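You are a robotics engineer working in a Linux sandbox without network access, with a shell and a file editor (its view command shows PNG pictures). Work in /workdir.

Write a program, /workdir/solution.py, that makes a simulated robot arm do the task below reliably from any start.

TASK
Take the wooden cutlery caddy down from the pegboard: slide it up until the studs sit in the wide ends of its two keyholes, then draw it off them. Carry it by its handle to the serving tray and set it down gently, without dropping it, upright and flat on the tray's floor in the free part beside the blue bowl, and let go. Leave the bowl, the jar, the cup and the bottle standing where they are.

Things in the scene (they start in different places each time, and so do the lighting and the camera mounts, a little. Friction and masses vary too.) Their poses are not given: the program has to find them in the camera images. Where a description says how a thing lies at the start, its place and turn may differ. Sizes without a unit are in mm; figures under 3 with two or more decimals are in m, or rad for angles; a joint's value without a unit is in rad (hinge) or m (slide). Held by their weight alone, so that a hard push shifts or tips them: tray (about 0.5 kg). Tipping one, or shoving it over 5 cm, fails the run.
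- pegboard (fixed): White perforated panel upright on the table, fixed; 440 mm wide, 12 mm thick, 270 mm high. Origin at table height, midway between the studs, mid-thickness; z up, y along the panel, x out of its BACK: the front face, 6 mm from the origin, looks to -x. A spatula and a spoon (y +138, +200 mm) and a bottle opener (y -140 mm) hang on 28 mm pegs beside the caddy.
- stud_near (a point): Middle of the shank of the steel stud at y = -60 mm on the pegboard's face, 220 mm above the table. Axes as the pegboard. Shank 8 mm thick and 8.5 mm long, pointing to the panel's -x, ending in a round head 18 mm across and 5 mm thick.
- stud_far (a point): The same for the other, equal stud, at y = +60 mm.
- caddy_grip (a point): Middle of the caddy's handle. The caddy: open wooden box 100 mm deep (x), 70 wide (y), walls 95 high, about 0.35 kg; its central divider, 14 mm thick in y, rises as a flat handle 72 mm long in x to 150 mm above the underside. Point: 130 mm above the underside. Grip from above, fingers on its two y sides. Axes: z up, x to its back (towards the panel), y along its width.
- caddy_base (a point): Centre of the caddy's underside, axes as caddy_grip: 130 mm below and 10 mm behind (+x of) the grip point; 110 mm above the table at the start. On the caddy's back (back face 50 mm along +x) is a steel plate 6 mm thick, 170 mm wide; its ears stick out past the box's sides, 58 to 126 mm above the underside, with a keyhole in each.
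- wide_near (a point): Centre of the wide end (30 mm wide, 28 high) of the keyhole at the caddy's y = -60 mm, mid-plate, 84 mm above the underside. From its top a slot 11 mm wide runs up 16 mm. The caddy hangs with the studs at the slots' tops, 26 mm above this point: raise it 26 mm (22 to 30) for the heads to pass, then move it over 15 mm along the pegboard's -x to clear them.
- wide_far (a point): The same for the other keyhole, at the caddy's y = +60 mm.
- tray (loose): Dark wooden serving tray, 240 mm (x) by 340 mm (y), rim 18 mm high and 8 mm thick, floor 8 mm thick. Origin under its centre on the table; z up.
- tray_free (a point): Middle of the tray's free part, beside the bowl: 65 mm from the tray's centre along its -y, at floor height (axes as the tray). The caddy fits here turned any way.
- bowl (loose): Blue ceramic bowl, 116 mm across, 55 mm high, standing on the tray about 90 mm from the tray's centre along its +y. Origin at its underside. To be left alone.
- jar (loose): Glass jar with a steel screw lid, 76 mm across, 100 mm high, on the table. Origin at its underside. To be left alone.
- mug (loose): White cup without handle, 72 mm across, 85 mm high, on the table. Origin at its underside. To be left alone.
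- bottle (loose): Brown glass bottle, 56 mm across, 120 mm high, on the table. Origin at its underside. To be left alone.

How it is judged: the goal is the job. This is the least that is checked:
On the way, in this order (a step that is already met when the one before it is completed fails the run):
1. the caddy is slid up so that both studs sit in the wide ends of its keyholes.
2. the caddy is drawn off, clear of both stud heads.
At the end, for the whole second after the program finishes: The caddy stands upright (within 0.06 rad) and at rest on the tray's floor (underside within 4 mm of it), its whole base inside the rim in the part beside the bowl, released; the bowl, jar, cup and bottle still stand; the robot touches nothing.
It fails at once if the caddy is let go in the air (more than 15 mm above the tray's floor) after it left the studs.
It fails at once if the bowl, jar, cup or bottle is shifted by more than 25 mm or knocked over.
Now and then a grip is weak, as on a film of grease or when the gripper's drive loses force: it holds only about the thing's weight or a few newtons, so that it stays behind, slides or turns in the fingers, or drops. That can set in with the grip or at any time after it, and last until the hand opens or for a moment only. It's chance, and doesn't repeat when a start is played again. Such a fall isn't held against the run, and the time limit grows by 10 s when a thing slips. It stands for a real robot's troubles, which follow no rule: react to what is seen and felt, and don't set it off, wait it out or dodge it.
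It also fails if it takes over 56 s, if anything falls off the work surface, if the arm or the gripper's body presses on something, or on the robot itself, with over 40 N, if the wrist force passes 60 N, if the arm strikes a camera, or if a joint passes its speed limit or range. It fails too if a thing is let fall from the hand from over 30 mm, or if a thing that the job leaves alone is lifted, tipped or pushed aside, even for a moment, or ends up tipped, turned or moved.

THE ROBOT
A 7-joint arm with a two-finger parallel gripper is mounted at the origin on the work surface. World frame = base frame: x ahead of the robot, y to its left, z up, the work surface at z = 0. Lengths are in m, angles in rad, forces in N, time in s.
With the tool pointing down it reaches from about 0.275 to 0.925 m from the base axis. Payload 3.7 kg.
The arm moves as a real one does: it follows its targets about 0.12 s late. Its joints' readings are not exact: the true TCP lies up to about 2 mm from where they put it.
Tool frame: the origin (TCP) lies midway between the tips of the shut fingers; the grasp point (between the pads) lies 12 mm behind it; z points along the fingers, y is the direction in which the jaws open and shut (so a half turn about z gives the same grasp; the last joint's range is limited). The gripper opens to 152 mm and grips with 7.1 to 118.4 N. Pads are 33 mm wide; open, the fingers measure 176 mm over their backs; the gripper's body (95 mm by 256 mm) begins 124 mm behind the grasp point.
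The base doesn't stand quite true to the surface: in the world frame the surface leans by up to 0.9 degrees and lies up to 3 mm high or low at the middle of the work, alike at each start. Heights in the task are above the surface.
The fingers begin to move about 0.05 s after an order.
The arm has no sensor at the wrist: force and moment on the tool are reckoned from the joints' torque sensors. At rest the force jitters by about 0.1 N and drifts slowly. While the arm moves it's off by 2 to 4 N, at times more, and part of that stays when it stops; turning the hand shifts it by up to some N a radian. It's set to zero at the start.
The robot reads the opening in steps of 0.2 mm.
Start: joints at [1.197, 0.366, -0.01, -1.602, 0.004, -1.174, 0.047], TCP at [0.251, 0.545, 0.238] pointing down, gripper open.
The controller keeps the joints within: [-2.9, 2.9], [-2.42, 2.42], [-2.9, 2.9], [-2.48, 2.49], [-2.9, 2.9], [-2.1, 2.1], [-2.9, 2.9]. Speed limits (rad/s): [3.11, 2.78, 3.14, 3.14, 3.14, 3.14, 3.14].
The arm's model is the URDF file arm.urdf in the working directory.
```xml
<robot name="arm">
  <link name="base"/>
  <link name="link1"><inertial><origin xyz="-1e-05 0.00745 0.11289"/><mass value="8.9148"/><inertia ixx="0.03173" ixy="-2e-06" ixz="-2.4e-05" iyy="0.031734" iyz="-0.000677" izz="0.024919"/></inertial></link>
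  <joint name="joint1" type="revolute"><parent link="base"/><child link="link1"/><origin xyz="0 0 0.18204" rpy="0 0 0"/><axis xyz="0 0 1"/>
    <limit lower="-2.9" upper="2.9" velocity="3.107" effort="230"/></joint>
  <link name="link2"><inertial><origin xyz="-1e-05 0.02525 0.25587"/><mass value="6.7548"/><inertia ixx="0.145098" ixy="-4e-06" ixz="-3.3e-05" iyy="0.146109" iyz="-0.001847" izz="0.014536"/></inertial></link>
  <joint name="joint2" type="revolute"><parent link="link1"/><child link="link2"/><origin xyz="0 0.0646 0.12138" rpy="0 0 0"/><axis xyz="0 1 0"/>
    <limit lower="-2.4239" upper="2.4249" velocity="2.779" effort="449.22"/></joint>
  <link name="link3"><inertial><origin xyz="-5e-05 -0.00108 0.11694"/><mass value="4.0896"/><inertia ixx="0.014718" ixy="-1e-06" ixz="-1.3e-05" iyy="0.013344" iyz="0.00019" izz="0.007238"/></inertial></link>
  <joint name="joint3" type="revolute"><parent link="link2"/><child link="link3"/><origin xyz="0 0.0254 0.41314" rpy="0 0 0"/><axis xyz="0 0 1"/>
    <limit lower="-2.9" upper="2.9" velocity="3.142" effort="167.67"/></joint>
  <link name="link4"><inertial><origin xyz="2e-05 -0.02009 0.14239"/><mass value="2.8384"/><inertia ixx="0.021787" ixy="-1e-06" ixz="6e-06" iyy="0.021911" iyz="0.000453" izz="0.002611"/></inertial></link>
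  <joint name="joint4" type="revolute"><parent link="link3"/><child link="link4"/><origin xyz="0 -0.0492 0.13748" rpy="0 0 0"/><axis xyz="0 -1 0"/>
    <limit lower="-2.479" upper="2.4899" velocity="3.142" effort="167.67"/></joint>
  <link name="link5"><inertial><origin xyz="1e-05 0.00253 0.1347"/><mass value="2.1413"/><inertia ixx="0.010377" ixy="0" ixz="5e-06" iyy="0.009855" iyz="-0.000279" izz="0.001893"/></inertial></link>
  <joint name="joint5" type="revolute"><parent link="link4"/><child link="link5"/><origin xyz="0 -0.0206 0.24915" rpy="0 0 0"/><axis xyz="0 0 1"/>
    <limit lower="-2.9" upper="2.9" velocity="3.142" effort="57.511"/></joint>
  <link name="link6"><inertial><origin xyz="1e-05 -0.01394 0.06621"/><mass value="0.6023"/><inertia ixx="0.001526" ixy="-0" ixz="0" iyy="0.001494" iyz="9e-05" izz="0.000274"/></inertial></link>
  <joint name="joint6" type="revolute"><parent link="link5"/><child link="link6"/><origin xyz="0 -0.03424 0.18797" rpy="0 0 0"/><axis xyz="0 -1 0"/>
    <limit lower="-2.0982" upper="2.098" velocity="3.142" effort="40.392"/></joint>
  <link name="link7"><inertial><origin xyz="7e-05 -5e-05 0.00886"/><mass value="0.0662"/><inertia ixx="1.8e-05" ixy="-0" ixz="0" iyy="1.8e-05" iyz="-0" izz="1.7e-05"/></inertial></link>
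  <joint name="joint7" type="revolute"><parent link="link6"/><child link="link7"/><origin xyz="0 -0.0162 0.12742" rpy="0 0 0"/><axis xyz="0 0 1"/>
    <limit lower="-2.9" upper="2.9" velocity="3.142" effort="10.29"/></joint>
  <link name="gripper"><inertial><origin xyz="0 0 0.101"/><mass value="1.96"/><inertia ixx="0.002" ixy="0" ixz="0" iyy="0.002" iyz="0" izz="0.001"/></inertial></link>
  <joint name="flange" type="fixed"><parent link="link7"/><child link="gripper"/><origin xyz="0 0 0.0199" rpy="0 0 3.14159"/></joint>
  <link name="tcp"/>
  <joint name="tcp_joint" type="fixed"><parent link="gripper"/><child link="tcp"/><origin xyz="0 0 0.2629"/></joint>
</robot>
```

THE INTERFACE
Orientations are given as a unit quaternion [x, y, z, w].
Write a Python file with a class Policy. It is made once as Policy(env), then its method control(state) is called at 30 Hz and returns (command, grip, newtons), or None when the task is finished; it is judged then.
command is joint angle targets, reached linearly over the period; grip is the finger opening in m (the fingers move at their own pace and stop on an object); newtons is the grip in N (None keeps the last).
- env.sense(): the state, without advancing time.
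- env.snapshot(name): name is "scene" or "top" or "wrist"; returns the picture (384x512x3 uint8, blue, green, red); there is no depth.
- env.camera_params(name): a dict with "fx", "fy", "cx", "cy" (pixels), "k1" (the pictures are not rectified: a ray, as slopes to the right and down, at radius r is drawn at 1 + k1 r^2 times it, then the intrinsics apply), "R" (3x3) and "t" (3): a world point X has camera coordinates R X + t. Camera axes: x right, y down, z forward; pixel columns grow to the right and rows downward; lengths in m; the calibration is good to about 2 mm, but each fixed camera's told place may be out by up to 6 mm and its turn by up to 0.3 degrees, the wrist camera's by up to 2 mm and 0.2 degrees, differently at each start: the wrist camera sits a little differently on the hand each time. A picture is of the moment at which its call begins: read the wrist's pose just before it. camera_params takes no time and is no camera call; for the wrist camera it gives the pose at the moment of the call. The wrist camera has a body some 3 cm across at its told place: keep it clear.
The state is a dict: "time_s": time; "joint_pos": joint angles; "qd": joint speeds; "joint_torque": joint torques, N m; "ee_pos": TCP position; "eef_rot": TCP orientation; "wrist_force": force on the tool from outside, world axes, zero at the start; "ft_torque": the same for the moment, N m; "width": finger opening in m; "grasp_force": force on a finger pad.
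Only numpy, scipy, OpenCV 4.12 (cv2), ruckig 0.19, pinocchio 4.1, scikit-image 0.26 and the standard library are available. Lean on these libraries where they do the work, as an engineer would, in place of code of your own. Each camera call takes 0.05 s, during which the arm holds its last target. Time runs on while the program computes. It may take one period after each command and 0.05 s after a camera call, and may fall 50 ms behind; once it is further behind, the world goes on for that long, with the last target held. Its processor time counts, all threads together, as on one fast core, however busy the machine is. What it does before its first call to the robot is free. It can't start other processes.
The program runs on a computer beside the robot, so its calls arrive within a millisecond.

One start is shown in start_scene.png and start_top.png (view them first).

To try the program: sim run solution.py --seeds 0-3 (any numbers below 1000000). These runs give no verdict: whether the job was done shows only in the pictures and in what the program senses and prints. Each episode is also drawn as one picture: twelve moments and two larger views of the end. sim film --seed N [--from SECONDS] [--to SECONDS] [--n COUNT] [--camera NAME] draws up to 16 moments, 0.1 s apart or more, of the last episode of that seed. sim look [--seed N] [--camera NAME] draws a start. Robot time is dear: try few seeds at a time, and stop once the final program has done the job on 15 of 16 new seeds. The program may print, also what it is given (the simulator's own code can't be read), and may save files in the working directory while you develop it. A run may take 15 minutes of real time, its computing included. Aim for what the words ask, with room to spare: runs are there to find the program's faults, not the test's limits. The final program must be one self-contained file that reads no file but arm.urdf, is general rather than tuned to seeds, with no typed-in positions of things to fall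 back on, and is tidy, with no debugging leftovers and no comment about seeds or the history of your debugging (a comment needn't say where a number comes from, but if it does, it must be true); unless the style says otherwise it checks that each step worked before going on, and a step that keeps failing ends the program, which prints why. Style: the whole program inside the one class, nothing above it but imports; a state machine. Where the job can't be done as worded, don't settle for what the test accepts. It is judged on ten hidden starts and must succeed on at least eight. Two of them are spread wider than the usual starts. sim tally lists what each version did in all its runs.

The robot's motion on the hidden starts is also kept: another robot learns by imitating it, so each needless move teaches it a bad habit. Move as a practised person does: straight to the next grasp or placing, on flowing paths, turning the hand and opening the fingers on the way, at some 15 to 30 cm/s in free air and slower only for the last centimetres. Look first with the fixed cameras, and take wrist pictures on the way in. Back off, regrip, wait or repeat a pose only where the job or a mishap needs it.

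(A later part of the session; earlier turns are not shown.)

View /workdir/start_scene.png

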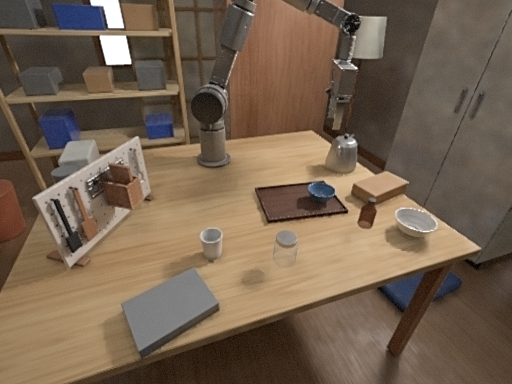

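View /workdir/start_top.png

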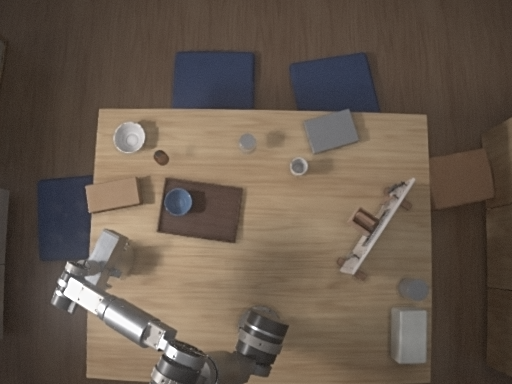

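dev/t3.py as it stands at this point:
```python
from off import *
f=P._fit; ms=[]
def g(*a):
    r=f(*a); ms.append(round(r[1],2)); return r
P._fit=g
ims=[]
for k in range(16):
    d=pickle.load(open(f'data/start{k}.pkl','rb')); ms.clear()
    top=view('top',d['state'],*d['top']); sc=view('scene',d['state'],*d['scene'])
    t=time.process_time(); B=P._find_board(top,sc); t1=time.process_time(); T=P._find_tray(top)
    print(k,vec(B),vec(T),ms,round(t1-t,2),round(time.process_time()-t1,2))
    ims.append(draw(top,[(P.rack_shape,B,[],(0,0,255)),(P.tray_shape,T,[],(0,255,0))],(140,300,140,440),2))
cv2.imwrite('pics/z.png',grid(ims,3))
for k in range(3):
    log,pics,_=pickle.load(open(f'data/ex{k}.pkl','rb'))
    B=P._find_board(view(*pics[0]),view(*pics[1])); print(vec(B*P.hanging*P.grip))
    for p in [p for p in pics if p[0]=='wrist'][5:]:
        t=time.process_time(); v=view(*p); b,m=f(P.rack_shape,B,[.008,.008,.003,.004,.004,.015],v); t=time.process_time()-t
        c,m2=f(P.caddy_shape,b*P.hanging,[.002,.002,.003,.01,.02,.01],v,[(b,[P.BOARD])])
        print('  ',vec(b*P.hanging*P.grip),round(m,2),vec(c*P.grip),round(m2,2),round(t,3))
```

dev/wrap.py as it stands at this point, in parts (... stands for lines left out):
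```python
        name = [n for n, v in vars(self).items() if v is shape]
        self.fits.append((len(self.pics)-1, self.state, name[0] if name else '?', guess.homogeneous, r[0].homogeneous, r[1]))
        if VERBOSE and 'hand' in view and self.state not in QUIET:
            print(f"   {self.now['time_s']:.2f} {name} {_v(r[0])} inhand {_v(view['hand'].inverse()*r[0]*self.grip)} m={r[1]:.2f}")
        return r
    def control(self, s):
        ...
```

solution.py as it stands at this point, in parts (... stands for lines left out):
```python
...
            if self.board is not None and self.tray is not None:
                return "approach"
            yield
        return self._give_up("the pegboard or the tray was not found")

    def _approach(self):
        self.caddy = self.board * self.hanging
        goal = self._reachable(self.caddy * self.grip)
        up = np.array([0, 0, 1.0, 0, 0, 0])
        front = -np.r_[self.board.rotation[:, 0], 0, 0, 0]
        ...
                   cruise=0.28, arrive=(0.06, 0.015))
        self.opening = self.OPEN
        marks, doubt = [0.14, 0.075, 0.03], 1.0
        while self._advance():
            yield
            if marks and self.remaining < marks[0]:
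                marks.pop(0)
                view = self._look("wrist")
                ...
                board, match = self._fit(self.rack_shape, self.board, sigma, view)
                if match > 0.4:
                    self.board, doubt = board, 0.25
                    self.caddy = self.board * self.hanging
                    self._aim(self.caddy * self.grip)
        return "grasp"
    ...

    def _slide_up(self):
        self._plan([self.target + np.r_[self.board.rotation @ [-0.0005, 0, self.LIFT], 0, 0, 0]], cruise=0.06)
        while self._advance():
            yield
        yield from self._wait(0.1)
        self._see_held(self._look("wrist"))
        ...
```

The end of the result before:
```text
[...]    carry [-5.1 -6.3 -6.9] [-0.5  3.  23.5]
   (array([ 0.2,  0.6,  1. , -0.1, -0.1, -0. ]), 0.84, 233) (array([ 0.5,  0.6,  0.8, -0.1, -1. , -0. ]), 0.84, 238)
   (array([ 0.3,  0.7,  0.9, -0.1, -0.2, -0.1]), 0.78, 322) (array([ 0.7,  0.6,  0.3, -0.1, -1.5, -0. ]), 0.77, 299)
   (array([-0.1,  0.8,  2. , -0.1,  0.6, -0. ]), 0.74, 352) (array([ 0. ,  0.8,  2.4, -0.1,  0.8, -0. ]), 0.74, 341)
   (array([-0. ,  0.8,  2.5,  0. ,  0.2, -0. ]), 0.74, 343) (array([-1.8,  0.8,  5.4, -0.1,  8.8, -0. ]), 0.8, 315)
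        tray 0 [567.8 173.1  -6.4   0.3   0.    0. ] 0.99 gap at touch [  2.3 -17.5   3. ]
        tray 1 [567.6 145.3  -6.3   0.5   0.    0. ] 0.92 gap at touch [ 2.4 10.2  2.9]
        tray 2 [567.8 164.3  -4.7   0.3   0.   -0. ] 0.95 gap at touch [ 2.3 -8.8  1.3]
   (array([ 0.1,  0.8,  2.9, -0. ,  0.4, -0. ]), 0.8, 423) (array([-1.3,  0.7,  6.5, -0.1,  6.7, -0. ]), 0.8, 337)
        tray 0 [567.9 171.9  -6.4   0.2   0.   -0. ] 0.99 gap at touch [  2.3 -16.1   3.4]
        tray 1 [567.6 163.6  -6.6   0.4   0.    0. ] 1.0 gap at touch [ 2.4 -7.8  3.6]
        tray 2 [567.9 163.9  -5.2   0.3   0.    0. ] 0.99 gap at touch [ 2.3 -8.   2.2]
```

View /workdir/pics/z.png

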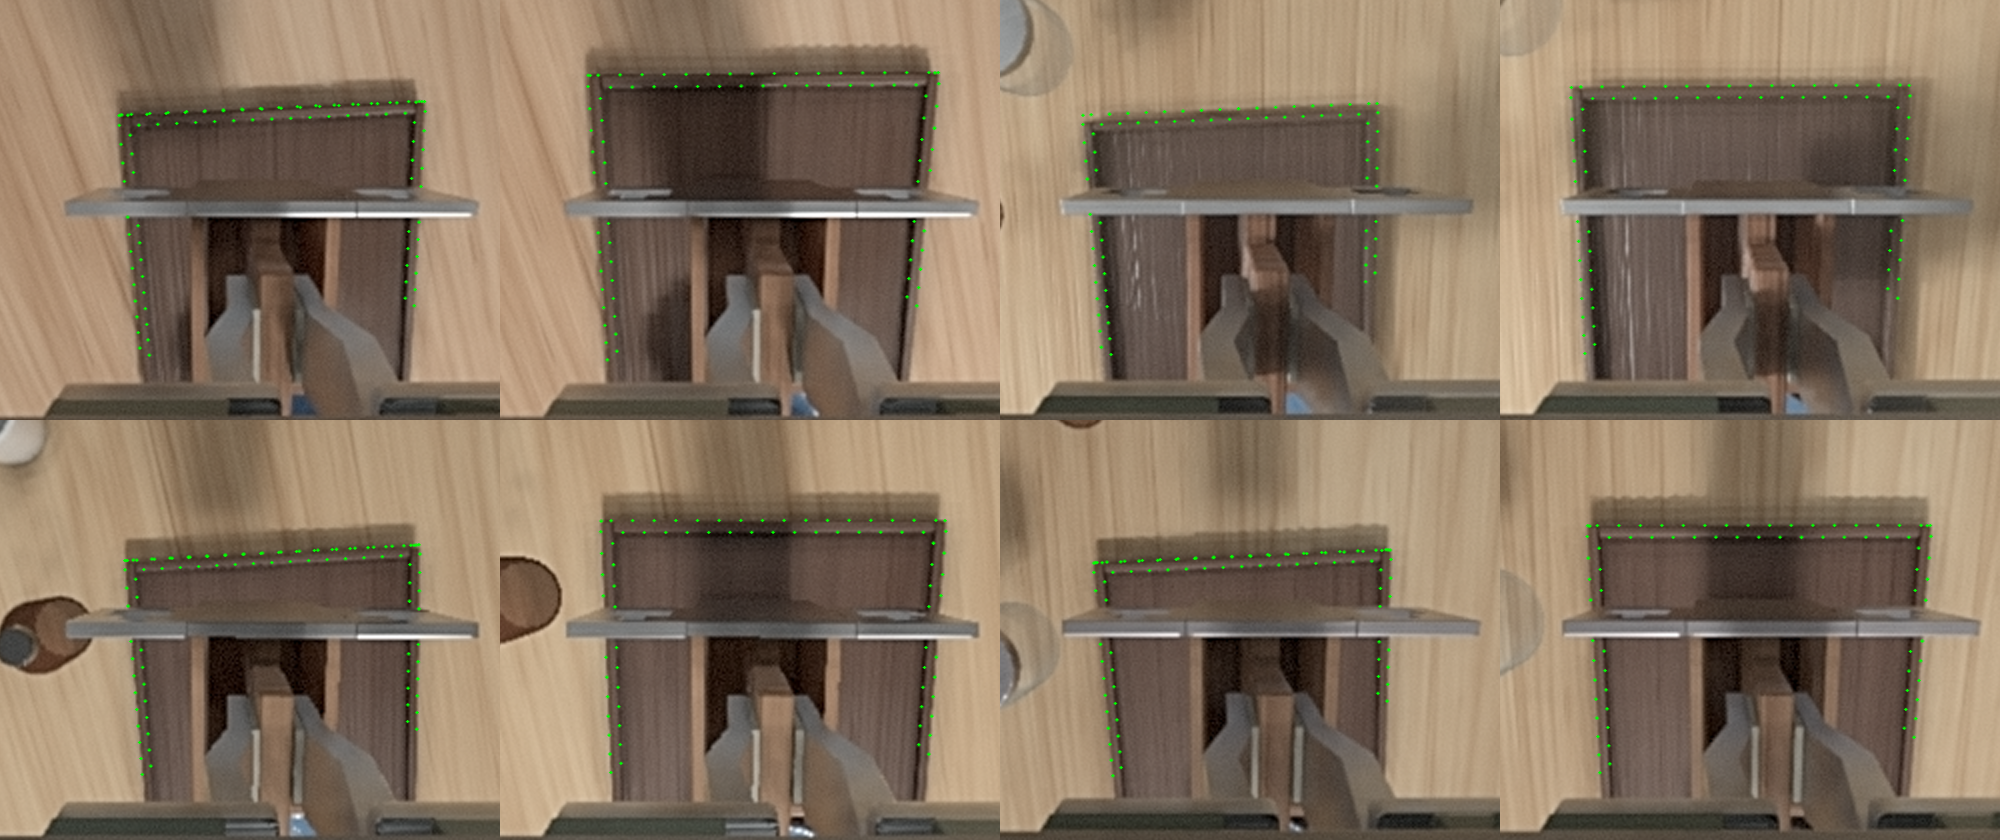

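```bash
cd /workdir; cat > solution.py <<'E'
import itertools
from collections import Counter

import cv2
import numpy as np
import pinocchio as pin
import ruckig
from scipy.interpolate import BSpline
from scipy.ndimage import uniform_filter1d
from scipy.spatial.transform import Rotation


class Policy:
    """Takes the cutlery caddy off its pegboard studs and stands it on the tray.

    Each state is a generator that yields once per control period and returns the next state:

        survey > approach > grasp > slide_up > draw_off > carry > set_down > release > done

    Mishaps branch off and join that chain again:

        slipped or stuck on the studs:  put_back > let_go > reach > grasp > slide_up
        dropped:                        search > reach > grasp > pick_up > carry

    Frames are pinocchio SE3. A pose is (x, y, z, yaw, pitch, roll) with the yaw unwrapped.
    The hand frame sits at the TCP: x towards the wrist camera, y along the jaws, z up the fingers.
    """

    PERIOD = 1 / 30
    MOST_VISITS = 5
    HAND_FROM_TOOL = np.diag([1.0, -1.0, -1.0])
    UP = np.array([0, 0, 1.0, 0, 0, 0])

    # Boxes as (low corner, high corner), each in its object's frame.
    BOARD = np.array([[-6, -200, 0], [6, 240, 270]]) / 1000
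    BOX = np.array([[-50, -35, 0], [50, 35, 95]]) / 1000
    HANDLE = np.array([[-46, -7, 95], [26, 7, 150]]) / 1000
    PLATE = np.array([[44, -85, 58], [50, 85, 126]]) / 1000
    POCKETS = np.array([[[-44, 7, 95], [44, 29, 95]], [[-44, -29, 95], [44, -7, 95]]]) / 1000
    TRAY = np.array([[-120, -170, 0], [120, 170, 18]]) / 1000
    TRAY_OPENING = np.array([[-112, -162, 18], [112, 162, 18]]) / 1000
    TRAY_FREE = np.array([0, -0.065, 0.008])
    KEYHOLES = np.array([0.047, 0, 0.084])  # midway between the two wide ends

    LIFT = 0.0265
    OFF_STUDS = 0.011     # drawn out this far, the plate no longer rests on the heads
    CARRY_HEIGHT = 0.145  # of the underside: above the bottle, the tallest loose thing
    OPEN = 0.06
    NEWTONS = 25.0        # ample for the weight, yet the handle slides before the wrist is overloaded

    def __init__(self, env):
        cv2.setNumThreads(1)
        self.env = env
        self.rng = np.random.default_rng(0)
        self.model = pin.buildModelFromUrdf("arm.urdf")
        self.data = self.model.createData()
        self.tcp = self.model.getFrameId("tcp")

        # The caddy in the board's frame: it leans out a little, its plate against the stud heads.
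        self.hanging = self._frame(-0.0142, 0, 0.219, pitch=-0.022) * self._frame(-0.044, 0, -0.11)
        self.grip = self._grip_frame()
        origin, caddy = self._frame(), [self.BOX, self.HANDLE, self.PLATE]
        self.caddy_solids = caddy
        self.caddy_shape = self._shape([(origin, caddy, self.POCKETS, 0.007)], pivot=(0, 0, 0.12))
        self.rack_shape = self._shape([(origin, [self.BOARD], [], 0.016), (self.hanging, caddy, self.POCKETS, 0.01)],
                                      pivot=(-0.03, 0, 0.24))
        self.tray_shape = self._shape([(origin, [self.TRAY], [self.TRAY_OPENING], 0.015)], pivot=(0, 0, 0))

        self.on_studs = True
        self.newtons = self.NEWTONS
        self.state, self.steps, self.visits = "survey", None, Counter()

    def control(self, state):
        self.now = state
        while self.state != "done":
            if self.steps is None:
                self.visits[self.state] += 1
                if self.visits[self.state] > self.MOST_VISITS:
                    self.state = self._give_up("this step keeps failing")
                    break
                self.steps = getattr(self, "_" + self.state)()
            try:
                next(self.steps)
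                return self.joints.copy(), self.opening, self.newtons
            except StopIteration as end:
                self.state, self.steps = end.value, None
        return None

    def _give_up(self, why):
        print(f"Stopped at '{self.state}': {why}.")
        return "done"

    @staticmethod
    def _mishap(what, next_state):
        print(f"Mishap: {what}.")
        return next_state

    # ------------------------------------------------------------------ the job

    def _survey(self):
        """Find the pegboard and the tray with the fixed cameras."""
        self.joints, self.opening = np.array(self.now["joint_pos"]), self.now["width"]
        self.target = self._arm_pose(self._hand())
        top, scene = self._look("top"), self._look("scene")
        self.board, self.tray = self._find_board(top, scene), self._find_tray(top)
        if self.board is None or self.tray is None:
            yield
            return self._mishap("the pegboard or the tray was not found", "survey")
        return "approach"

    def _approach(self):
        """Swing over to the handle in one arc, refining the aim with wrist pictures on the way in."""
        goal = self._arm_pose(self.board * self.hanging * self.grip)
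        swing = self.target + 0.4 * (goal - self.target) + 0.1 * self.UP
        swing[:2] *= np.hypot(*goal[:2]) / np.hypot(*swing[:2])
        self._plan([swing, goal + 0.11 * self.UP + 0.12 * self._outward(), goal + 0.11 * self.UP,
                    goal + 0.05 * self.UP, goal], cruise=0.28)
        self.opening = self.OPEN
        marks, misses, doubt = [0.15, 0.085], 0, 0.008
        while self._advance():
            yield
            if marks and self.remaining < marks[0]:
                sigma = [doubt, doubt, 0.004, 0.004, 0.004, 2 * doubt]
                board, match, _ = self._fit(self.rack_shape, self.board, sigma, self._look("wrist"))
                if match > 0.5:
                    self.board, marks, doubt = board, marks[1:], 0.003
                    self._aim(self.board * self.hanging * self.grip)
                    continue
                misses, doubt = misses + 1, 0.012
                if misses == 3 and len(marks) == 1:
                    marks = []
                elif misses >= 3:
                    yield from self._halt()
                    if misses == 12:
                        return self._give_up("the wrist camera does not see the caddy on the pegboard")
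                    self.pace = 1.0 if misses < 3 else self.pace
        self.caddy = self.board * self.hanging
        self.tray.translation[2] = self.board.translation[2]
        return "grasp"

    def _grasp(self):
        """Close on the handle, gently at the last, and note how the caddy sits in the hand."""
        self.newtons = self.NEWTONS
        thickness = 2 * self.HANDLE[1, 1]
        self.opening = thickness + 0.008
        for _ in range(40):
            before = self.now["width"]
            yield
            if self.now["width"] < thickness + 0.02:
                self.opening = max(0.0, self.opening - 0.004)
            if self.opening < thickness and before - self.now["width"] < 3e-4:
                break
        self.opening = 0.0
        yield
        view = self._look("wrist")
        if abs(self.now["width"] - thickness) > 0.003 or self._grip_weak():
            return self._mishap("the grip on the handle is not sound", "let_go")
        sigma = [0.0015, 0.0015, 0.002, 0.003, 0.008, 0.003]
        self.caddy, _, _ = self._fit(self.caddy_shape, self.caddy, sigma, view, self._board_blocker())
        self.held = view["hand"].inverse() * self.caddy
        return "slide_up" if self.on_studs else "pick_up"

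    def _slide_up(self):
        """Raise the caddy until the studs sit in the wide ends, and see that it came along."""
        out, side, rise = self._off_rest()
        lift = self.LIFT - (rise if rise > 0.005 else 0)
        start = self.caddy
        self._plan([self.target + self._along_board(-0.0005, -np.clip(side, -0.003, 0.003), lift)], cruise=0.06)
        force = np.array(self.now["wrist_force"])
        while self._advance():
            yield
            if force[2] - self.now["wrist_force"][2] > 35:
                yield from self._stop()
                self._track(self._look("wrist"), [start])
                return self._mishap("the caddy sticks on the way up", "put_back")
        yield from self._wait(0.1)
        if self._track(self._look("wrist"), [start], tolerance=0.003) or self._grip_weak():
            return self._mishap("the grip gave way on the way up", "put_back")
        return "draw_off"

    def _draw_off(self):
        """Draw the plate over the stud heads; the same path goes on to the tray."""
        start = self.caddy
        self._plan_to_tray([self.target + 0.03 * self._outward(), self.target + 0.08 * self._outward()], (0.05, 0.018))
        force = np.array(self.now["wrist_force"])
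        origin = np.array(self.now["ee_pos"])
        stuck = False
        while not stuck and (self.now["ee_pos"] - origin) @ self._outward()[:3] < 0.016 and self._advance():
            yield
            stuck = (force - self.now["wrist_force"]) @ self._outward()[:3] > 14
        if stuck:
            yield from self._stop()
        slipped = self._track(self._look("wrist"), [start, self.board * self.hanging])
        if not self._holding():
            return self._mishap("the caddy slid out of the fingers", "search")
        if stuck or self._off_rest()[0] < self.OFF_STUDS:
            yield from self._halt()
            return self._mishap("the caddy did not come off the studs", "put_back")
        self.on_studs = False
        if slipped:
            self._aim_at_tray()
        return "carry"

    def _carry(self):
        """Follow the path to just above the tray's floor, checking the tray and the grip on the way down."""
        marks = [0.075]
        while self.remaining > 0.03 and self._advance():
            yield
            if not self._holding():
                return self._mishap("the caddy was dropped", "search")
            if marks and self.remaining < marks[0]:
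                marks.pop(0)
                view = self._look("wrist")
                slipped = self._track(view)
                self._refine_tray(view)
                self._aim_at_tray()
                if slipped:
                    self._mishap("the caddy moved in the fingers", None)
        return "set_down"

    def _set_down(self):
        """Creep down until the floor is felt, and see that the caddy stands on it."""
        forces = []
        while self._advance():
            yield
            forces.append(self.now["wrist_force"][2])
            if not self._holding():
                return self._mishap("the caddy was dropped", "search")
            if forces[-1] - np.median(forces[-8:]) > (3 if self.remaining < 0.013 else 8):
                yield from self._stop()
                break
        self._track(self._look("wrist"))
        if self._in_place(self.caddy, height=0.005, tilt=0.08):
            return "release"
        self._plan_to_tray([self.target + 0.01 * self.UP], None, height=0.01)
        return self._mishap("the caddy is not flat on the tray's floor yet", "set_down")

    def _release(self):
        """Open, rise clear of the handle, and see that the caddy stayed where it should."""
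        self.opening = self.OPEN
        yield from self._wait(0.1)
        self._plan([self.target + 0.06 * self._along_fingers()], cruise=0.2)
        while self._advance():
            yield
        yield from self._wait(0.1)
        sigma = [0.004, 0.003, 0.002, 0.01, 0.015, 0.02]
        self.caddy, match, _ = self._fit(self.caddy_shape, self.caddy, sigma, self._look("wrist"))
        if match > 0.5 and self._in_place(self.caddy, height=0.007, tilt=0.07):
            return "done"
        return self._mishap("the caddy does not stand in its place", "search")

    # ------------------------------------------------------------------ mishaps

    def _put_back(self):
        """Bring the caddy back to hang on the studs, so that it can be gripped anew."""
        out, _, rise = self._off_rest()
        for move in (self._along_board(max(out - 0.001, 0), 0, 0), self._along_board(0, 0, -max(rise - 0.002, 0))):
            if np.linalg.norm(move) > 0.002:
                self._plan([self.target + move], cruise=0.03)
                force = np.array(self.now["wrist_force"])
                while self._advance():
                    yield
                    if (force - self.now["wrist_force"]) @ move[:3] > 12 * np.linalg.norm(move):
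                        yield from self._stop()
                        break
        yield from self._wait(0.15)
        self.caddy = self._hand() * self.held
        return "let_go"

    def _let_go(self):
        """Open the fingers and see where the caddy rests."""
        self.opening = self.OPEN
        yield from self._wait(0.35)
        view = self._look("wrist")
        guesses = [self.caddy] + [self.board * self.hanging] * self.on_studs
        sigma = [0.003, 0.003, 0.004, 0.01, 0.03, 0.01]
        self.caddy, match, _ = self._best([self._fit(self.caddy_shape, guess, sigma, view, self._board_blocker())
                                           for guess in guesses])
        return "reach" if match > 0.55 else "search"

    def _search(self):
        """Look down on the place where the caddy was lost and find how it lies."""
        lost_at = self._hand().translation
        yield from self._halt()
        self.opening = self.OPEN
        lookout = np.r_[lost_at[:2], 0.32, self.target[3], 0, 0]
        lookout[:2] -= 0.07 * np.array([np.cos(lookout[3]), np.sin(lookout[3])])
        self._plan([np.r_[self.target[:2], lookout[2], self.target[3:]], lookout], cruise=0.2)
        while self._advance():
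            yield
        yield from self._wait(0.1)
        caddy = self._find_caddy(self._look("wrist"), self._look("scene"), lost_at)
        if caddy is None:
            return self._mishap("the caddy is not to be seen", "search")
        self.caddy = caddy
        self.on_studs = self.on_studs and abs(self._off_rest()[2]) < 0.04
        if not self.on_studs:
            self.grip = self._choose_grip()
            if self.grip is None:
                return self._give_up("the caddy lies so that its handle cannot be gripped")
        return "reach"

    def _reach(self):
        """Bring the open fingers round the handle, wherever the caddy rests."""
        hand = self.caddy * self.grip
        goal, back = self._arm_pose(hand), np.r_[hand.rotation[:, 2], 0, 0, 0]
        far = np.linalg.norm((goal - self.target)[:3]) > 0.05
        above = goal + 0.12 * back
        above[2] = max(above[2], self.target[2] - 0.03)
        self._plan([above, goal + 0.1 * back, goal + 0.05 * back, goal] if far else [goal], cruise=0.2, arrive=(0.06, 0.015))
        marks = [0.08, 0.04] if far else []
        force = np.array(self.now["wrist_force"])
        while self._advance():
            yield
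            if self.remaining < 0.06 and (self.now["wrist_force"] - force) @ back[:3] > 18:
                yield from self._stop()
                return self._mishap("the hand met something on the way to the handle", "search")
            if marks and self.remaining < marks[0]:
                marks.pop(0)
                sigma = [0.003, 0.003, 0.003, 0.02, 0.02, 0.02]
                caddy, match, _ = self._fit(self.caddy_shape, self.caddy, sigma, self._look("wrist"), self._board_blocker())
                if match > 0.5:
                    self.caddy = caddy
                    self._aim(self.caddy * self.grip)
        return "grasp"

    def _pick_up(self):
        """Lift the caddy from where it fell, away from the pegboard; the same path goes on to the tray."""
        start = self.caddy
        room = -self.board.actInv(self.target[:3])[0]
        away = np.clip(0.14 - room, 0, 0.06) * self._outward()
        high = self.target + away
        high[2] = self.CARRY_HEIGHT + 0.125
        self._plan_to_tray([self.target + 0.03 * self.UP, self.target + 0.07 * self.UP + away, high], (0.06, 0.02))
        while self.now["ee_pos"][2] - (start * self.grip).translation[2] < 0.012 and self._advance():
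            yield
        if self._track(self._look("wrist"), [start]) or not self._holding():
            yield from self._stop()
            self._plan([self._arm_pose(start * self.held.inverse())], cruise=0.03)
            while self._advance():
                yield
            self.caddy = start
            return self._mishap("the grip gave way on lifting", "let_go")
        return "carry"

    # ------------------------------------------------------------------ grip and place

    def _holding(self):
        return self.now["width"] > 0.01

    def _grip_weak(self):
        return self.now["grasp_force"] < 0.4 * self.newtons

    def _grip_frame(self, lean=0.0, flip=0.0):
        """The hand in the caddy's frame: over the middle of the box, further forward if leaning over the plate."""
        return self._frame(-0.01 * (lean > 0), 0, 0.125, pitch=lean) * self._frame(z=-0.012, yaw=flip)

    def _choose_grip(self):
        """The grip, leaning about the jaws' axis if need be, that suits both picking up and setting down."""
        grips = [self._grip_frame(lean, flip) for lean in np.radians([0, 17, -17, 34, -34, 48, -48]) for flip in (0, np.pi)]
        costs = [self._effort(self.caddy * grip) + min(self._effort(spot * grip) for spot in self._spots()) for grip in grips]
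        return grips[np.argmin(costs)] if np.isfinite(min(costs)) else None

    def _effort(self, hand):
        """How awkward a hand frame is to reach from here; infinite if the arm or the hand cannot go there."""
        goal, joints = self._arm_pose(hand), self.joints
        for pose in np.linspace(self.target, goal, 8):
            joints = self._solve(pose, joints)
            if (np.abs(joints) > self.model.upperPositionLimit - 0.05).any() or abs(joints[5]) < 0.3:
                return np.inf
        body = self._apply(hand, np.array(list(itertools.product((-0.048, 0.048), np.linspace(-0.128, 0.128, 9), (0.136, 0.2)))))
        at_board = self._apply(self.board.inverse(), body)
        low, high = self.BOARD + [[-0.035, -0.01, 0], [0.01, 0.01, 0.01]]
        if ((low < at_board) & (at_board < high)).all(1).any() or body[:, 2].min() < 0.04:
            return np.inf
        return (np.arccos(min(hand.rotation[2, 2], 1)) ** 2 + 0.05 * np.sum((joints - self.joints) ** 2)
                + 10 * max(0.13 - body[:, 2].min(), 0))

    def _spots(self):
        """The caddy in the tray's free part with its plate across the tray, which keeps the ears from the bowl."""
        return [self.tray * self._frame(*self.TRAY_FREE, yaw=yaw) for yaw in (-np.pi / 2, np.pi / 2)]

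    def _plan_to_tray(self, first_points, leave, height=None):
        self.way_round = np.argmin([self._effort(spot * self.held.inverse()) for spot in self._spots()])
        goal = self._arm_pose(self._landing())
        height = height or self.CARRY_HEIGHT + 0.015
        self._plan([*first_points, goal + (height + 0.006) * self.UP, goal + (0.4 * height + 0.006) * self.UP, goal],
                   cruise=0.25, leave=leave, arrive=(0.009, 0.0095))

    def _landing(self):
        """Where the hand's way down ends: a little past the place at which the floor should be felt."""
        return self._spots()[self.way_round] * self._frame(z=-0.006) * self.held.inverse()

    def _aim_at_tray(self):
        self._aim(self._landing())

    def _in_place(self, caddy, height, tilt):
        offset = self.tray.actInv(caddy.translation) - self.TRAY_FREE
        return np.hypot(*offset[:2]) < 0.03 and abs(offset[2]) < height and caddy.rotation[2, 2] > np.cos(tilt)

    def _off_rest(self):
        """How far the keyholes are out from the board, sideways and up, compared with hanging."""
        x, y, z = self.board.actInv(self.caddy.act(self.KEYHOLES)) - self.hanging.act(self.KEYHOLES)
        return -x, y, z

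    def _along_board(self, x, y, z):
        return np.r_[self.board.rotation @ [x, y, z], 0, 0, 0]

    def _outward(self):
        return self._along_board(-1, 0, 0)

    def _along_fingers(self):
        return np.r_[self._hand().rotation[:, 2], 0, 0, 0]

    # ------------------------------------------------------------------ motion

    @staticmethod
    def _frame(x=0.0, y=0.0, z=0.0, yaw=0.0, pitch=0.0, roll=0.0):
        return pin.SE3(pin.rpy.rpyToMatrix(roll, pitch, yaw), np.array([x, y, z], float))

    @staticmethod
    def _apply(frame, points):
        return points @ frame.rotation.T + frame.translation

    @staticmethod
    def _pose(frame, near_yaw):
        roll, pitch, yaw = pin.rpy.matrixToRpy(frame.rotation)
        return np.r_[frame.translation, near_yaw + (yaw - near_yaw + np.pi) % (2 * np.pi) - np.pi, pitch, roll]

    def _arm_pose(self, hand):
        """The pose of a hand frame, its yaw on the branch that keeps the last joint nearest its middle."""
        return self._pose(hand, np.arctan2(hand.translation[1], hand.translation[0]))

    def _hand(self):
        return pin.SE3(Rotation.from_quat(self.now["eef_rot"]).as_matrix() @ self.HAND_FROM_TOOL, np.array(self.now["ee_pos"]))

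    def _solve(self, pose, joints):
        """Inverse kinematics from nearby joints; joint 3 stays put, which keeps the elbow up."""
        hand = self._frame(*pose)
        for _ in range(4):
            jacobian = pin.computeFrameJacobian(self.model, self.data, joints, self.tcp, pin.LOCAL_WORLD_ALIGNED)
            tool = pin.updateFramePlacement(self.model, self.data, self.tcp)
            error = np.r_[hand.translation - tool.translation, pin.log3(hand.rotation @ self.HAND_FROM_TOOL @ tool.rotation.T)]
            jacobian[:, 2] = 0
            joints = joints + jacobian.T @ np.linalg.solve(jacobian @ jacobian.T + 1e-5 * np.eye(6), error)
        return joints

    def _command(self, pose):
        step = self._solve(pose, self.joints) - self.joints
        step /= max(1.0, np.max(np.abs(step) / (0.7 * self.model.velocityLimit * self.PERIOD)))
        self.joints = np.clip(self.joints + step, self.model.lowerPositionLimit + 0.03, self.model.upperPositionLimit - 0.03)
        self.target = pose

    def _plan(self, points, cruise, leave=None, arrive=None):
        """Time a B-spline from the present target; leave and arrive are slow zones, as (speed, length)."""
        points = np.array([self.target, *points])
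        degree = min(3, len(points) - 1)
        knots = np.r_[np.zeros(degree), np.linspace(0, 1, len(points) - degree + 1), np.ones(degree)]
        path = BSpline(knots, points, degree)((1 - np.cos(np.linspace(0, np.pi, 300))) / 2)
        moves = np.diff(path, axis=0)
        steps = np.maximum(np.linalg.norm(moves[:, :3], axis=1), 0.2 * np.linalg.norm(moves[:, 3:], axis=1)) + 1e-9
        along = np.r_[0, steps.cumsum()]
        bend = np.linalg.norm(np.diff(moves[:, :3] / steps[:, None], axis=0), axis=1) / steps[1:]
        limit = np.r_[0, np.minimum(cruise, np.sqrt(0.7 / (bend + 1e-6))), 0]
        for zone, distance in ((leave, along), (arrive, along[-1] - along)):
            if zone:
                limit = np.where(distance < zone[1], np.minimum(limit, zone[0]), limit)
        speed = np.sqrt((limit ** 2 + 2 * 0.6 * np.abs(along[:, None] - along)).min(1))
        times = np.r_[0, (2 * steps / (speed[1:] + speed[:-1])).cumsum()]
        ticks = np.arange(-2 * self.PERIOD, times[-1] + 3 * self.PERIOD, self.PERIOD)
        progress = uniform_filter1d(np.interp(ticks, times, along), 5, mode="nearest")
        self.route = np.column_stack([np.interp(progress, along, column) for column in (*path.T, along[-1] - along)])
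        self.tick, self.remaining = 0.0, along[-1]
        self.trim = ruckig.InputParameter(6)
        self.trim.max_velocity = [0.15] * 3 + [0.6] * 3
        self.trim.max_acceleration = [0.6] * 3 + [2.5] * 3
        self.trim.max_jerk = [6.0] * 3 + [25.0] * 3
        self.trimmer, self.trimmed = ruckig.Ruckig(6, self.PERIOD), ruckig.OutputParameter(6)
        self.pace = 1.0

    def _aim(self, hand):
        """Blend the end of the running route over to a new hand frame."""
        end = self.route[-1, :6]
        self.trim.target_position = list(self._pose(hand, end[3]) - end)

    def _advance(self):
        """Command the route's next pose; False once it has ended."""
        if self.tick >= len(self.route) - 1 and np.allclose(self.trim.current_position, self.trim.target_position, atol=1e-5):
            return False
        self.trimmer.update(self.trim, self.trimmed)
        self.trimmed.pass_to_input(self.trim)
        self.tick += self.pace
        *pose, self.remaining = (np.interp(self.tick, np.arange(len(self.route)), column) for column in self.route.T)
        self._command(np.add(pose, self.trim.current_position))
        return True

    def _halt(self):
        """Slow to a stand along the route."""
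        while self.pace > 0:
            self.pace = max(self.pace - 0.15, 0)
            if not self._advance():
                break
            yield

    def _stop(self):
        """Stop at once where the hand is, on meeting something."""
        self._command(self._pose(self._hand(), self.target[3]))
        self.pace = 0
        yield

    def _wait(self, seconds):
        for _ in range(round(seconds / self.PERIOD)):
            yield

    # ------------------------------------------------------------------ finding things

    def _find_board(self, top, scene):
        """Seek the board's white top edge from above, then try both facings against both fixed cameras."""
        ground, flat = self._overhead(top, self.BOARD[1, 2], 0.004)
        white = np.clip(2 * flat.min(-1) - flat.max(-1), 0, None)
        ridge = cv2.blur(np.clip(cv2.morphologyEx(white, cv2.MORPH_TOPHAT, np.ones((11, 11))), 0, 40), (3, 3))
        line = np.linspace(-0.22, 0.22, 56)
        marks = np.array([(x, y) for x in (0, -0.04, 0.04) for y in line])
        weights = np.repeat([1, -0.5, -0.5], len(line)) / len(line)
        places, fits = [], []
        for _, x, y, yaw in self._sweep(ridge[::2, ::2], ground[::2, ::2], marks, weights):
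            if len(places) < 2 and all(np.hypot(x - a, y - b) > 0.2 for a, b, _ in places):
                places.append((x, y, yaw))
        for (x, y, yaw), turn in itertools.product(places, (0, np.pi)):
            guess = self._frame(x, y, 0, yaw + turn) * self._frame(y=-self.BOARD[:, 1].mean())
            aside, match_aside, _ = self._fit(self.rack_shape, guess, [0.008, 0.015, 0, 0, 0, 0.04], scene)
            above, match_above, _ = self._fit(self.rack_shape, aside, [0.006, 0.006, 0, 0, 0, 0.01], top)
            _, match_caddy, _ = self._fit(self.caddy_shape, above * self.hanging, [0.002, 0.002, 0, 0, 0, 0], top)
            fits.append((pin.SE3.Interpolate(aside, above, 0.5), match_aside + match_above + match_caddy))
        board, match = self._best(fits)
        return board if match > 1.1 else None

    def _find_tray(self, top):
        """Seek the tray's dark outline from above; the blue bowl tells which end is which."""
        ground, flat = self._overhead(top, self.TRAY[1, 2], 0.008)
        size, points = self.TRAY[1, :2], self.tray_shape["points"]
        rim = points[points[:, 2] == 0, :2]
        marks = np.r_[rim * (size + 0.016) / size, rim * (size - 0.012) / size]
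        weights = np.repeat([1, -1], len(rim)) / len(rim)
        contrast, x, y, yaw = self._sweep(np.log(flat[..., 1] + 15), ground, marks, weights)[0]
        tray, _, _ = self._fit(self.tray_shape, self._frame(x, y, 0, yaw), [0.004, 0.004, 0, 0, 0, 0.04], top)
        local = self._apply(tray.inverse(), ground)
        blue = (np.abs(local[..., :2]) < size).all(-1) & (flat[..., 0] > 1.1 * flat[..., 2])
        if contrast < 0.2 or blue.sum() < 30:
            return None
        return tray * self._frame(yaw=0 if local[blue, 1].mean() > 0 else np.pi)

    def _refine_tray(self, view):
        sigma = [0.008, 0.008, 0.003, 0.002, 0.002, 0.02]
        tray, match, _ = self._fit(self.tray_shape, self.tray, sigma, view, [(self.caddy, self.caddy_solids)])
        if match > 0.55:
            self.tray = tray

    def _track(self, view, left_behind=(), tolerance=0.005):
        """Update where the caddy is; True if it has moved in the fingers."""
        expected, blockers = view["hand"] * self.held, self._board_blocker()
        steady = self._fit(self.caddy_shape, expected, [0.001, 0.001, 0.002, 0.003, 0.008, 0.003], view, blockers)
        guesses = [expected, *left_behind, *(pin.SE3.Interpolate(expected, guess, 0.5) for guess in left_behind[:1])]
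        if steady[1] < 0.6:
            guesses += [self._frame(z=-sink) * expected * self._frame(z=0.12, pitch=turn) * self._frame(z=-0.12)
                        for sink in (0.004, 0.018) for turn in (-0.25, 0, 0.25)]
        moved = self._best([self._fit(self.caddy_shape, guess, [0.004, 0.0007, 0.005, 0.002, 0.06, 0.002], view, blockers)
                            for guess in guesses])
        seen = moved[0] if moved[2] > 1.15 * steady[2] + 15 else steady[0]
        slipped = np.linalg.norm(seen.act(self.KEYHOLES) - expected.act(self.KEYHOLES)) > tolerance
        self.caddy = seen if slipped else expected
        self.held = view["hand"].inverse() * self.caddy
        return slipped

    def _find_caddy(self, wrist, scene, near):
        """Try every way the caddy can rest, at all turns and places round a point, and refine the likeliest."""
        slopes = [cv2.Sobel(cv2.GaussianBlur(wrist["image"], (0, 0), 0.7), -1, *order, scale=1 / 8) for order in ((1, 0), (0, 1))]
        contrast = np.array([np.linalg.norm(slopes[1] * np.cos(angle) - slopes[0] * np.sin(angle), axis=-1)
                             for angle in np.arange(12, dtype=np.float32) * np.float32(np.pi / 12)])
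        edges = np.array([cv2.GaussianBlur(layer / (layer + 0.1), (0, 0), 1.5) for layer in contrast])
        edges -= edges.mean(0)
        grid = np.array([(x, y, 0) for x, y in itertools.product(np.arange(-0.12, 0.121, 0.006), repeat=2) if np.hypot(x, y) < 0.12])
        corners = np.array([corner for solid in self.caddy_solids for corner in itertools.product(*solid.T)])
        ups = [(0, 0, 1), (1, 0, 0), (-1, 0, 0), (0, 58, 50), (0, -58, 50), (50, 97, 0), (50, -97, 0)]
        guesses = [self.board * self.hanging] * self.on_studs
        for up in ups:
            rest = Rotation.align_vectors([0, 0, 1], up)[0].as_matrix()
            middle = rest @ self.BOX.mean(0)
            rest = pin.SE3(rest, -np.r_[middle[:2], (corners @ rest[2]).min()])
            found = []
            for yaw in np.radians(np.arange(0, 360, 8)):
                caddy = self._frame(*near[:2], self.board.translation[2] + 0.004, yaw) * rest
                seen = self._visible(self.caddy_shape, caddy, wrist)
                points, along = (self.caddy_shape[key][seen][::2] for key in ("points", "along"))
                right, down = (self._project(wrist, self._apply(caddy, points + along)) - self._project(wrist, self._apply(caddy, points))).T
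                layer = np.rint(np.arctan2(down, right) * 12 / np.pi).astype(int) % 12
                pixels = np.rint(self._project(wrist, self._apply(caddy, points) + grid[:, None])).astype(int)
                pixels = np.clip(pixels, 0, np.array(edges.shape[:0:-1]) - 1)
                score = edges[layer, pixels[..., 1], pixels[..., 0]] @ np.hypot(right, down)
                found.append((score.max(), self._frame(*grid[score.argmax()]) * caddy))
            guesses += [caddy for _, caddy in sorted(found, key=lambda entry: -entry[0])[:5]]
        fits = []
        for guess in guesses:
            caddy, match, evidence = self._fit(self.caddy_shape, guess, [0.006, 0.006, 0.006, 0.08, 0.08, 0.08], wrist, self._board_blocker())
            _, _, aside = self._fit(self.caddy_shape, caddy, [0.004, 0.004, 0.004, 0, 0, 0], scene, self._board_blocker())
            fits.append((caddy, match, evidence + aside))
        caddy, match, _ = self._best(fits)
        return caddy if match > 0.45 else None

    def _board_blocker(self):
        return [(self.board, [self.BOARD])]

    @staticmethod
    def _best(fits):
        return max(fits, key=lambda fit: fit[-1])

    # ------------------------------------------------------------------ pictures and edge fitting

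    def _look(self, name):
        """A picture with its calibration and, for the wrist camera, the parts of the hand that block the view."""
        self.now = self.env.sense()
        view = dict(self.env.camera_params(name), blockers=[])
        view["picture"] = self.env.snapshot(name)
        view["image"] = cv2.LUT(view["picture"], np.log(np.arange(256, dtype=np.float32) + 15))
        if name == "wrist":
            half = self.now["width"] / 2
            finger = np.array([[[-0.018, half - 0.001, -0.001], [0.018, half + 0.015, 0.05]],
                               [[-0.018, half, 0.03], [0.018, half + 0.035, 0.14]]])
            body = [[[-0.0475, -0.135, 0.18], [0.0475, 0.135, 0.22]], [[-0.022, -0.135, 0.11], [0.022, 0.135, 0.22]]]
            view["hand"] = self._hand()
            view["blockers"] = [(view["hand"], np.sort([*finger, *(finger * [1, -1, 1]), *body], axis=1))]
        return view

    @staticmethod
    def _project(view, points):
        local = points @ view["R"].T + view["t"]
        slope = local[..., :2] / np.maximum(local[..., 2:], 0.01)
        radius2 = np.minimum(slope[..., :1] ** 2 + slope[..., 1:] ** 2, 1.5)
        return slope * (1 + view["k1"] * radius2) * [view["fx"], view["fy"]] + [view["cx"], view["cy"]]

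    def _overhead(self, view, height, cell):
        """The picture redrawn on a level grid that covers the arm's reach."""
        axes = np.arange(0.05, 1.0, cell), np.arange(-0.85, 0.85, cell), height
        ground = np.stack(np.meshgrid(*axes, indexing="ij"), -1)[:, :, 0]
        pixels = self._project(view, ground).astype(np.float32)
        return ground, cv2.remap(view["picture"], pixels, None, cv2.INTER_LINEAR).astype(np.float32)

    def _sweep(self, feature, ground, marks, weights):
        """Correlate a pattern of weighted marks with a grid at every turn: (score, x, y, yaw), best first."""
        cell = ground[1, 0, 0] - ground[0, 0, 0]
        half = int(np.linalg.norm(marks, axis=1).max() / cell) + 2
        found = []
        for yaw in np.radians(np.arange(0, 180, 5)):
            kernel = np.zeros((2 * half + 1,) * 2, np.float32)
            cells = np.rint(marks @ self._frame(yaw=yaw).rotation[:2, :2].T / cell).astype(int) + half
            np.add.at(kernel, tuple(cells.T), weights)
            _, score, _, (column, row) = cv2.minMaxLoc(cv2.filter2D(feature, -1, kernel))
            found.append((score, *ground[row, column, :2], yaw))
        return sorted(found, reverse=True)

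    @staticmethod
    def _shape(parts, pivot):
        """Sample the edges of boxes. A part is (frame, solids, dark openings in the first solid, spacing)."""
        rows = []
        for frame, solids, openings, spacing in parts:
            for number, (low, high) in enumerate([*solids, *openings]):
                is_opening = number >= len(solids)
                others = [solid for index, solid in enumerate(solids) if index != (0 if is_opening else number)]
                for axis in np.flatnonzero(high > low):
                    count = max(3, round((high[axis] - low[axis]) / spacing))
                    pitch = (high[axis] - low[axis]) / count
                    ticks = [np.unique(pair) for pair in zip(low, high)]
                    ticks[axis] = low[axis] + pitch * (np.arange(count) + 0.5)
                    for point in map(np.array, itertools.product(*ticks)):
                        if not any(((a <= point) & (point <= b)).all() for a, b in others):
                            inward = np.sign((low + high) / 2 - point) * (np.arange(3) != axis) * is_opening
                            rows.append([frame.act(point), pitch * frame.rotation[:, axis], frame.rotation @ inward])
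        points, along, dark = np.array(rows).transpose(1, 0, 2)
        return {"points": points, "along": along, "dark": dark, "pivot": np.array(pivot),
                "solids": [(frame, solids) for frame, solids, _, _ in parts]}

    def _visible(self, shape, place, view, blockers=()):
        """Which edge samples lie in the picture with no box between them and the camera."""
        points = self._apply(place, shape["points"])
        pixels = self._project(view, points)
        seen = ((pixels > 3) & (pixels < np.array(view["image"].shape[1::-1]) - 4)).all(1)
        own = [(place * frame, solids) for frame, solids in shape["solids"]]
        for frame, solids in [*own, *view["blockers"], *blockers]:
            solids = np.asarray(solids)
            eye = frame.actInv(-view["R"].T @ view["t"])
            rays = self._apply(frame.inverse(), points) - eye + 1e-9
            near = (solids[:, None, 0] + 3e-4 - eye) / rays
            far = (solids[:, None, 1] - 3e-4 - eye) / rays
            enter, leave = np.minimum(near, far).max(-1), np.maximum(near, far).min(-1)
            seen &= ~((enter < leave) & (enter < 1) & (leave > 0)).any(0)
        return seen

    def _edge_profiles(self, shape, seen, place, view, reach):
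        """Per sample: the edge strength across it in half-pixel steps, its motion across per unit move of
        the shape, and the length in pixels that it stands for (shared out where edges coincide)."""
        points = shape["points"][seen]
        axes = np.broadcast_to(np.eye(3)[:, None], (3, *points.shape))
        moves = np.array([shape["along"][seen], shape["dark"][seen], *axes, *np.cross(axes, points - shape["pivot"])])
        pixels = self._project(view, self._apply(place, points))
        rates = (self._project(view, self._apply(place, points + 1e-4 * moves)) - pixels) / 1e-4
        length = np.linalg.norm(rates[0], axis=1) + 1e-9
        tangent = rates[0] / length[:, None]
        normal = tangent[:, ::-1] * [1, -1]
        across = (rates * normal).sum(-1)
        lines = pixels[:, None] + np.arange(-reach - 0.5, reach + 0.75, 0.5)[:, None] * normal[:, None]
        colours = sum(cv2.remap(view["image"], (lines + side * tangent[:, None]).astype(np.float32), None,
                                cv2.INTER_LINEAR, borderMode=cv2.BORDER_REPLICATE) for side in (-1.5, 0, 1.5)) / 3
        change = colours[:, 2:] - colours[:, :-2]
        contrast = np.linalg.norm(change, axis=-1) * (change[..., 1] * across[1, :, None] <= 0)
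        apart, ahead = (pixels @ way.T - (pixels * way).sum(1) for way in (normal, tangent))
        parallel = np.square(np.square(tangent @ tangent.T))
        crowd = (np.clip(1 - np.abs(apart) / 2.5, 0, 1) * np.clip(1 - np.abs(ahead) / length, 0, 1) * parallel).sum(1)
        return contrast / (contrast + 0.12), across[2:].T, length / np.maximum(crowd, 1)

    def _fit(self, shape, guess, sigma, view, blockers=()):
        """Lay a shape's edges on a picture: a narrowing random search, then Gauss-Newton steps.

        sigma is the doubt about the guess, along and about its own axes. Returns the frame, the share of
        visible edge that was found, and the evidence: found edge length less a charge for all that was due.
        """
        sigma, pivot = np.array(sigma), shape["pivot"]
        total = np.zeros(6)

        def place():
            turn = pin.exp3(total[3:] * sigma[3:])
            return guess * pin.SE3(turn, total[:3] * sigma[:3] + pivot - turn @ pivot)

        for spread, reach, count in ((1.0, 30, 1500), (0.25, 10, 400)):
            seen = self._visible(shape, place(), view, blockers)
            if seen.sum() < 25:
                return guess, 0.0, 0.0
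            strength, jacobian, length = self._edge_profiles(shape, seen, place(), view, reach)
            centres = np.arange(len(strength)) * strength.shape[1] + 2 * reach
            best = np.zeros((1, 6))
            for blur, size in ((3.0, count), (1.5, 360), (1.0, 360)):
                trials = np.r_[best, np.resize(best, (size, 6)) + spread * self.rng.normal(size=(size, 6))]
                index = np.rint(np.clip(2 * (trials * sigma) @ jacobian.T, -2 * reach, 2 * reach)).astype(int)
                score = cv2.GaussianBlur(strength, (0, 1), blur).ravel()[centres + index] @ length / length.sum()
                best = trials[np.argsort(0.001 * ((total + trials) ** 2).sum(1) - score)[:12]]
                spread *= 0.4
            total += best[0]
        seen = self._visible(shape, place(), view, blockers)
        if seen.sum() < 25:
            return guess, 0.0, 0.0
        for _ in range(3):
            strength, jacobian, length = self._edge_profiles(shape, seen, place(), view, 2)
            jacobian = jacobian * sigma
            peak = strength[:, 1:-1].argmax(1) + 1
            before, at, after = (strength[np.arange(len(peak)), peak + k] for k in (-1, 0, 1))
            found = (at >= before) & (at >= after) & (at > 0.3)
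            shift = (peak - 4 + 0.5 * found * (after - before) / np.maximum(2 * at - before - after, 1e-6)) / 2
            weight = found * at * length / 5 / (1 + (shift / 0.6) ** 2)
            total += np.linalg.solve(jacobian.T @ (weight[:, None] * jacobian) + np.eye(6),
                                     jacobian.T @ (weight * shift) - total)
        agree = found & (np.abs(shift) < 0.8)
        return place(), length @ agree / length.sum(), length @ (agree * at - 0.15)
E
python - <<'E'
s=open('/workdir/solution.py').read()
a=s.index("        marks, misses, doubt = "); b=s.index("        self.caddy = self.board * self.hanging\n")
s=s[:a]+'''        for mark, doubt, needed in ((0.15, 0.008, True), (0.085, 0.003, False)):
            while self.remaining > mark and self._advance():
                yield
            misses = 0
            while not self._refine_board(doubt * (1 + 0.5 * (misses > 0))) and needed:
                misses += 1
                if misses > 10:
                    return self._give_up("the wrist camera does not see the caddy on the pegboard")
                self.pace *= 0.7
                self._advance()
                yield
            self.pace = 1.0
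            self._aim(self.board * self.hanging * self.grip)
        yield from self._finish()
'''+s[b:]
s=s.replace('''    def _refine_tray(self''','''    def _refine_board(self, doubt):
        sigma = [doubt, doubt, 0.004, 0.004, 0.004, 2 * doubt]
        board, match, _ = self._fit(self.rack_shape, self.board, sigma, self._look("wrist"))
        if match > 0.5:
            self.board = board
        return match > 0.5

    def _refine_tray(self''')
s=s.replace('''    def _halt(self)''','''    def _finish(self):
        while self._advance():
            yield

    def _halt(self)''')
s=s.replace('''        while self._advance():
            yield
        yield from self._wait(0.1)''','''        yield from self._finish()
        yield from self._wait(0.1)''').replace('''            while self._advance():
                yield
            self.caddy = start''','''            yield from self._finish()
            self.caddy = start''')
open('/workdir/solution.py','w').write(s)
E
sed -i 's/P.FLIP/P.HAND_FROM_TOOL/' dev/*.py; sed -i 's/m={r\[1\]:.2f}/m={r[1]:.2f} e={r[2]:.0f}/; s/QUIET = ()/QUIET = ("search",)/' dev/wrap.py
sed -i '/^for k in range(3)/,$d' dev/t3.py; OMP_NUM_THREADS=1 python dev/t3.py | sed 's/np.float64//g'
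```

```text
0 [ 446.  -467.6    0.  -150.1    0.     0. ] [429.1 204.8   0.  -14.5   0.    0. ] [(0.49), (0.56), (0.18), (0.55), (0.71), (0.53), (0.41), (0.22), (0.16), (0.5), (0.24), (0.17), (0.49)] 0.27 0.07
1 [ 370.9 -388.9    0.  -122.5    0.     0. ] [506.   56.8   0.    0.8  -0.    0. ] [(0.64), (0.54), (0.31), (0.53), (0.61), (0.6), (0.25), (0.24), (0.18), (0.22), (0.22), (0.26), (0.54)] 0.25 0.07
2 [ 485.6 -352.3    0.  -146.9    0.     0. ] [562.9 179.8   0.  -10.    0.    0. ] [(0.58), (0.47), (0.18), (0.5), (0.74), (0.63), (0.39), (0.29), (0.12), (0.24), (0.26), (0.22), (0.57)] 0.26 0.07
3 [ 374.2 -416.5    0.  -132.8    0.     0. ] [569.1 153.2   0.    0.6  -0.    0. ] [(0.58), (0.54), (0.25), (0.49), (0.66), (0.59), (0.24), (0.21), (0.04), (0.2), (0.23), (0.2), (0.52)] 0.25 0.07
4 [ 512.3 -351.6    0.  -147.6    0.     0. ] [490.9 107.3   0.   -0.5   0.    0. ] [(0.53), (0.57), (0.2), (0.5), (0.74), (0.57), (0.24), (0.17), (0.08), (0.17), (0.22), (0.18), (0.55)] 0.27 0.07
5 [ 426.7 -453.7    0.  -141.6    0.     0. ] [421.  249.3   0.   -8.2   0.    0. ] [(0.65), (0.52), (0.24), (0.56), (0.7), (0.63), (0.18), (0.17), (0.14), (0.19), (0.22), (0.18), (0.53)] 0.24 0.07
6 [ 475.2 -431.1    0.  -138.3    0.     0. ] [449.7 196.9   0.   10.1  -0.    0. ] [(0.63), (0.54), (0.22), (0.63), (0.73), (0.53), (0.24), (0.25), (0.16), (0.21), (0.21), (0.21), (0.57)] 0.24 0.07
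7 [ 365.2 -325.1    0.  -143.3    0.     0. ] [463.4 224.6   0.   -6.    0.    0. ] [(0.57), (0.51), (0.18), (0.46), (0.69), (0.55), (0.28), (0.22), (0.15), (0.19), (0.23), (0.19), (0.54)] 0.24 0.07
8 [ 462.5 -346.8    0.  -126.     0.     0. ] [560.6  43.2   0.   -7.1   0.    0. ] [(0.66), (0.55), (0.25), (0.5), (0.68), (0.47), (0.27), (0.26), (0.04), (0.21), (0.35), (0.16), (0.51)] 0.24 0.07
9 [ 416.2 -327.8    0.  -127.     0.     0. ] [506.9  35.1   0.  -13.2   0.    0. ] [(0.64), (0.53), (0.24), (0.57), (0.71), (0.59), (0.17), (0.27), (0.16), (0.17), (0.2), (0.19), (0.51)] 0.23 0.06
10 [ 452.3 -470.1    0.  -145.6    0.     0. ] [557.5 241.7   0.   -4.8   0.    0. ] [(0.69), (0.5), (0.18), (0.47), (0.72), (0.55), (0.25), (0.18), (0.06), (0.17), (0.16), (0.13), (0.54)] 0.24 0.07
11 [ 369.  -335.6    0.  -148.8    0.     0. ] [410.8  74.8   0.    0.5  -0.    0. ] [(0.65), (0.58), (0.2), (0.54), (0.75), (0.62), (0.24), (0.22), (0.01), (0.17), (0.16), (0.15), (0.55)] 0.26 0.07
12 [ 485.5 -418.1    0.  -144.6    0.     0. ] [452.9 238.7   0.    1.3  -0.    0. ] [(0.64), (0.55), (0.2), (0.59), (0.73), (0.62), (0.21), (0.2), (0.26), (0.25), (0.22), (0.19), (0.46)] 0.25 0.07
13 [ 532.6 -346.8    0.  -142.4    0.     0. ] [548.6 282.8   0.    9.1  -0.    0. ] [(0.6), (0.45), (0.14), (0.55), (0.71), (0.64), (0.24), (0.22), (0.14), (0.29), (0.24), (0.27), (0.43)] 0.24 0.07
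14 [ 462.2 -373.1    0.  -124.5    0.     0. ] [552.2 196.5   0.  -12.2   0.    0. ] [(0.63), (0.57), (0.24), (0.54), (0.67), (0.61), (0.21), (0.21), (0.07), (0.15), (0.18), (0.24), (0.43)] 0.25 0.07
15 [ 431.2 -440.     0.  -148.2    0.     0. ] [418.2 109.9   0.    9.9  -0.    0. ] [(0.71), (0.54), (0.18), (0.45), (0.75), (0.63), (0.22), (0.21), (0.17), (0.25), (0.21), (0.32), (0.51)] 0.24 0.07
```

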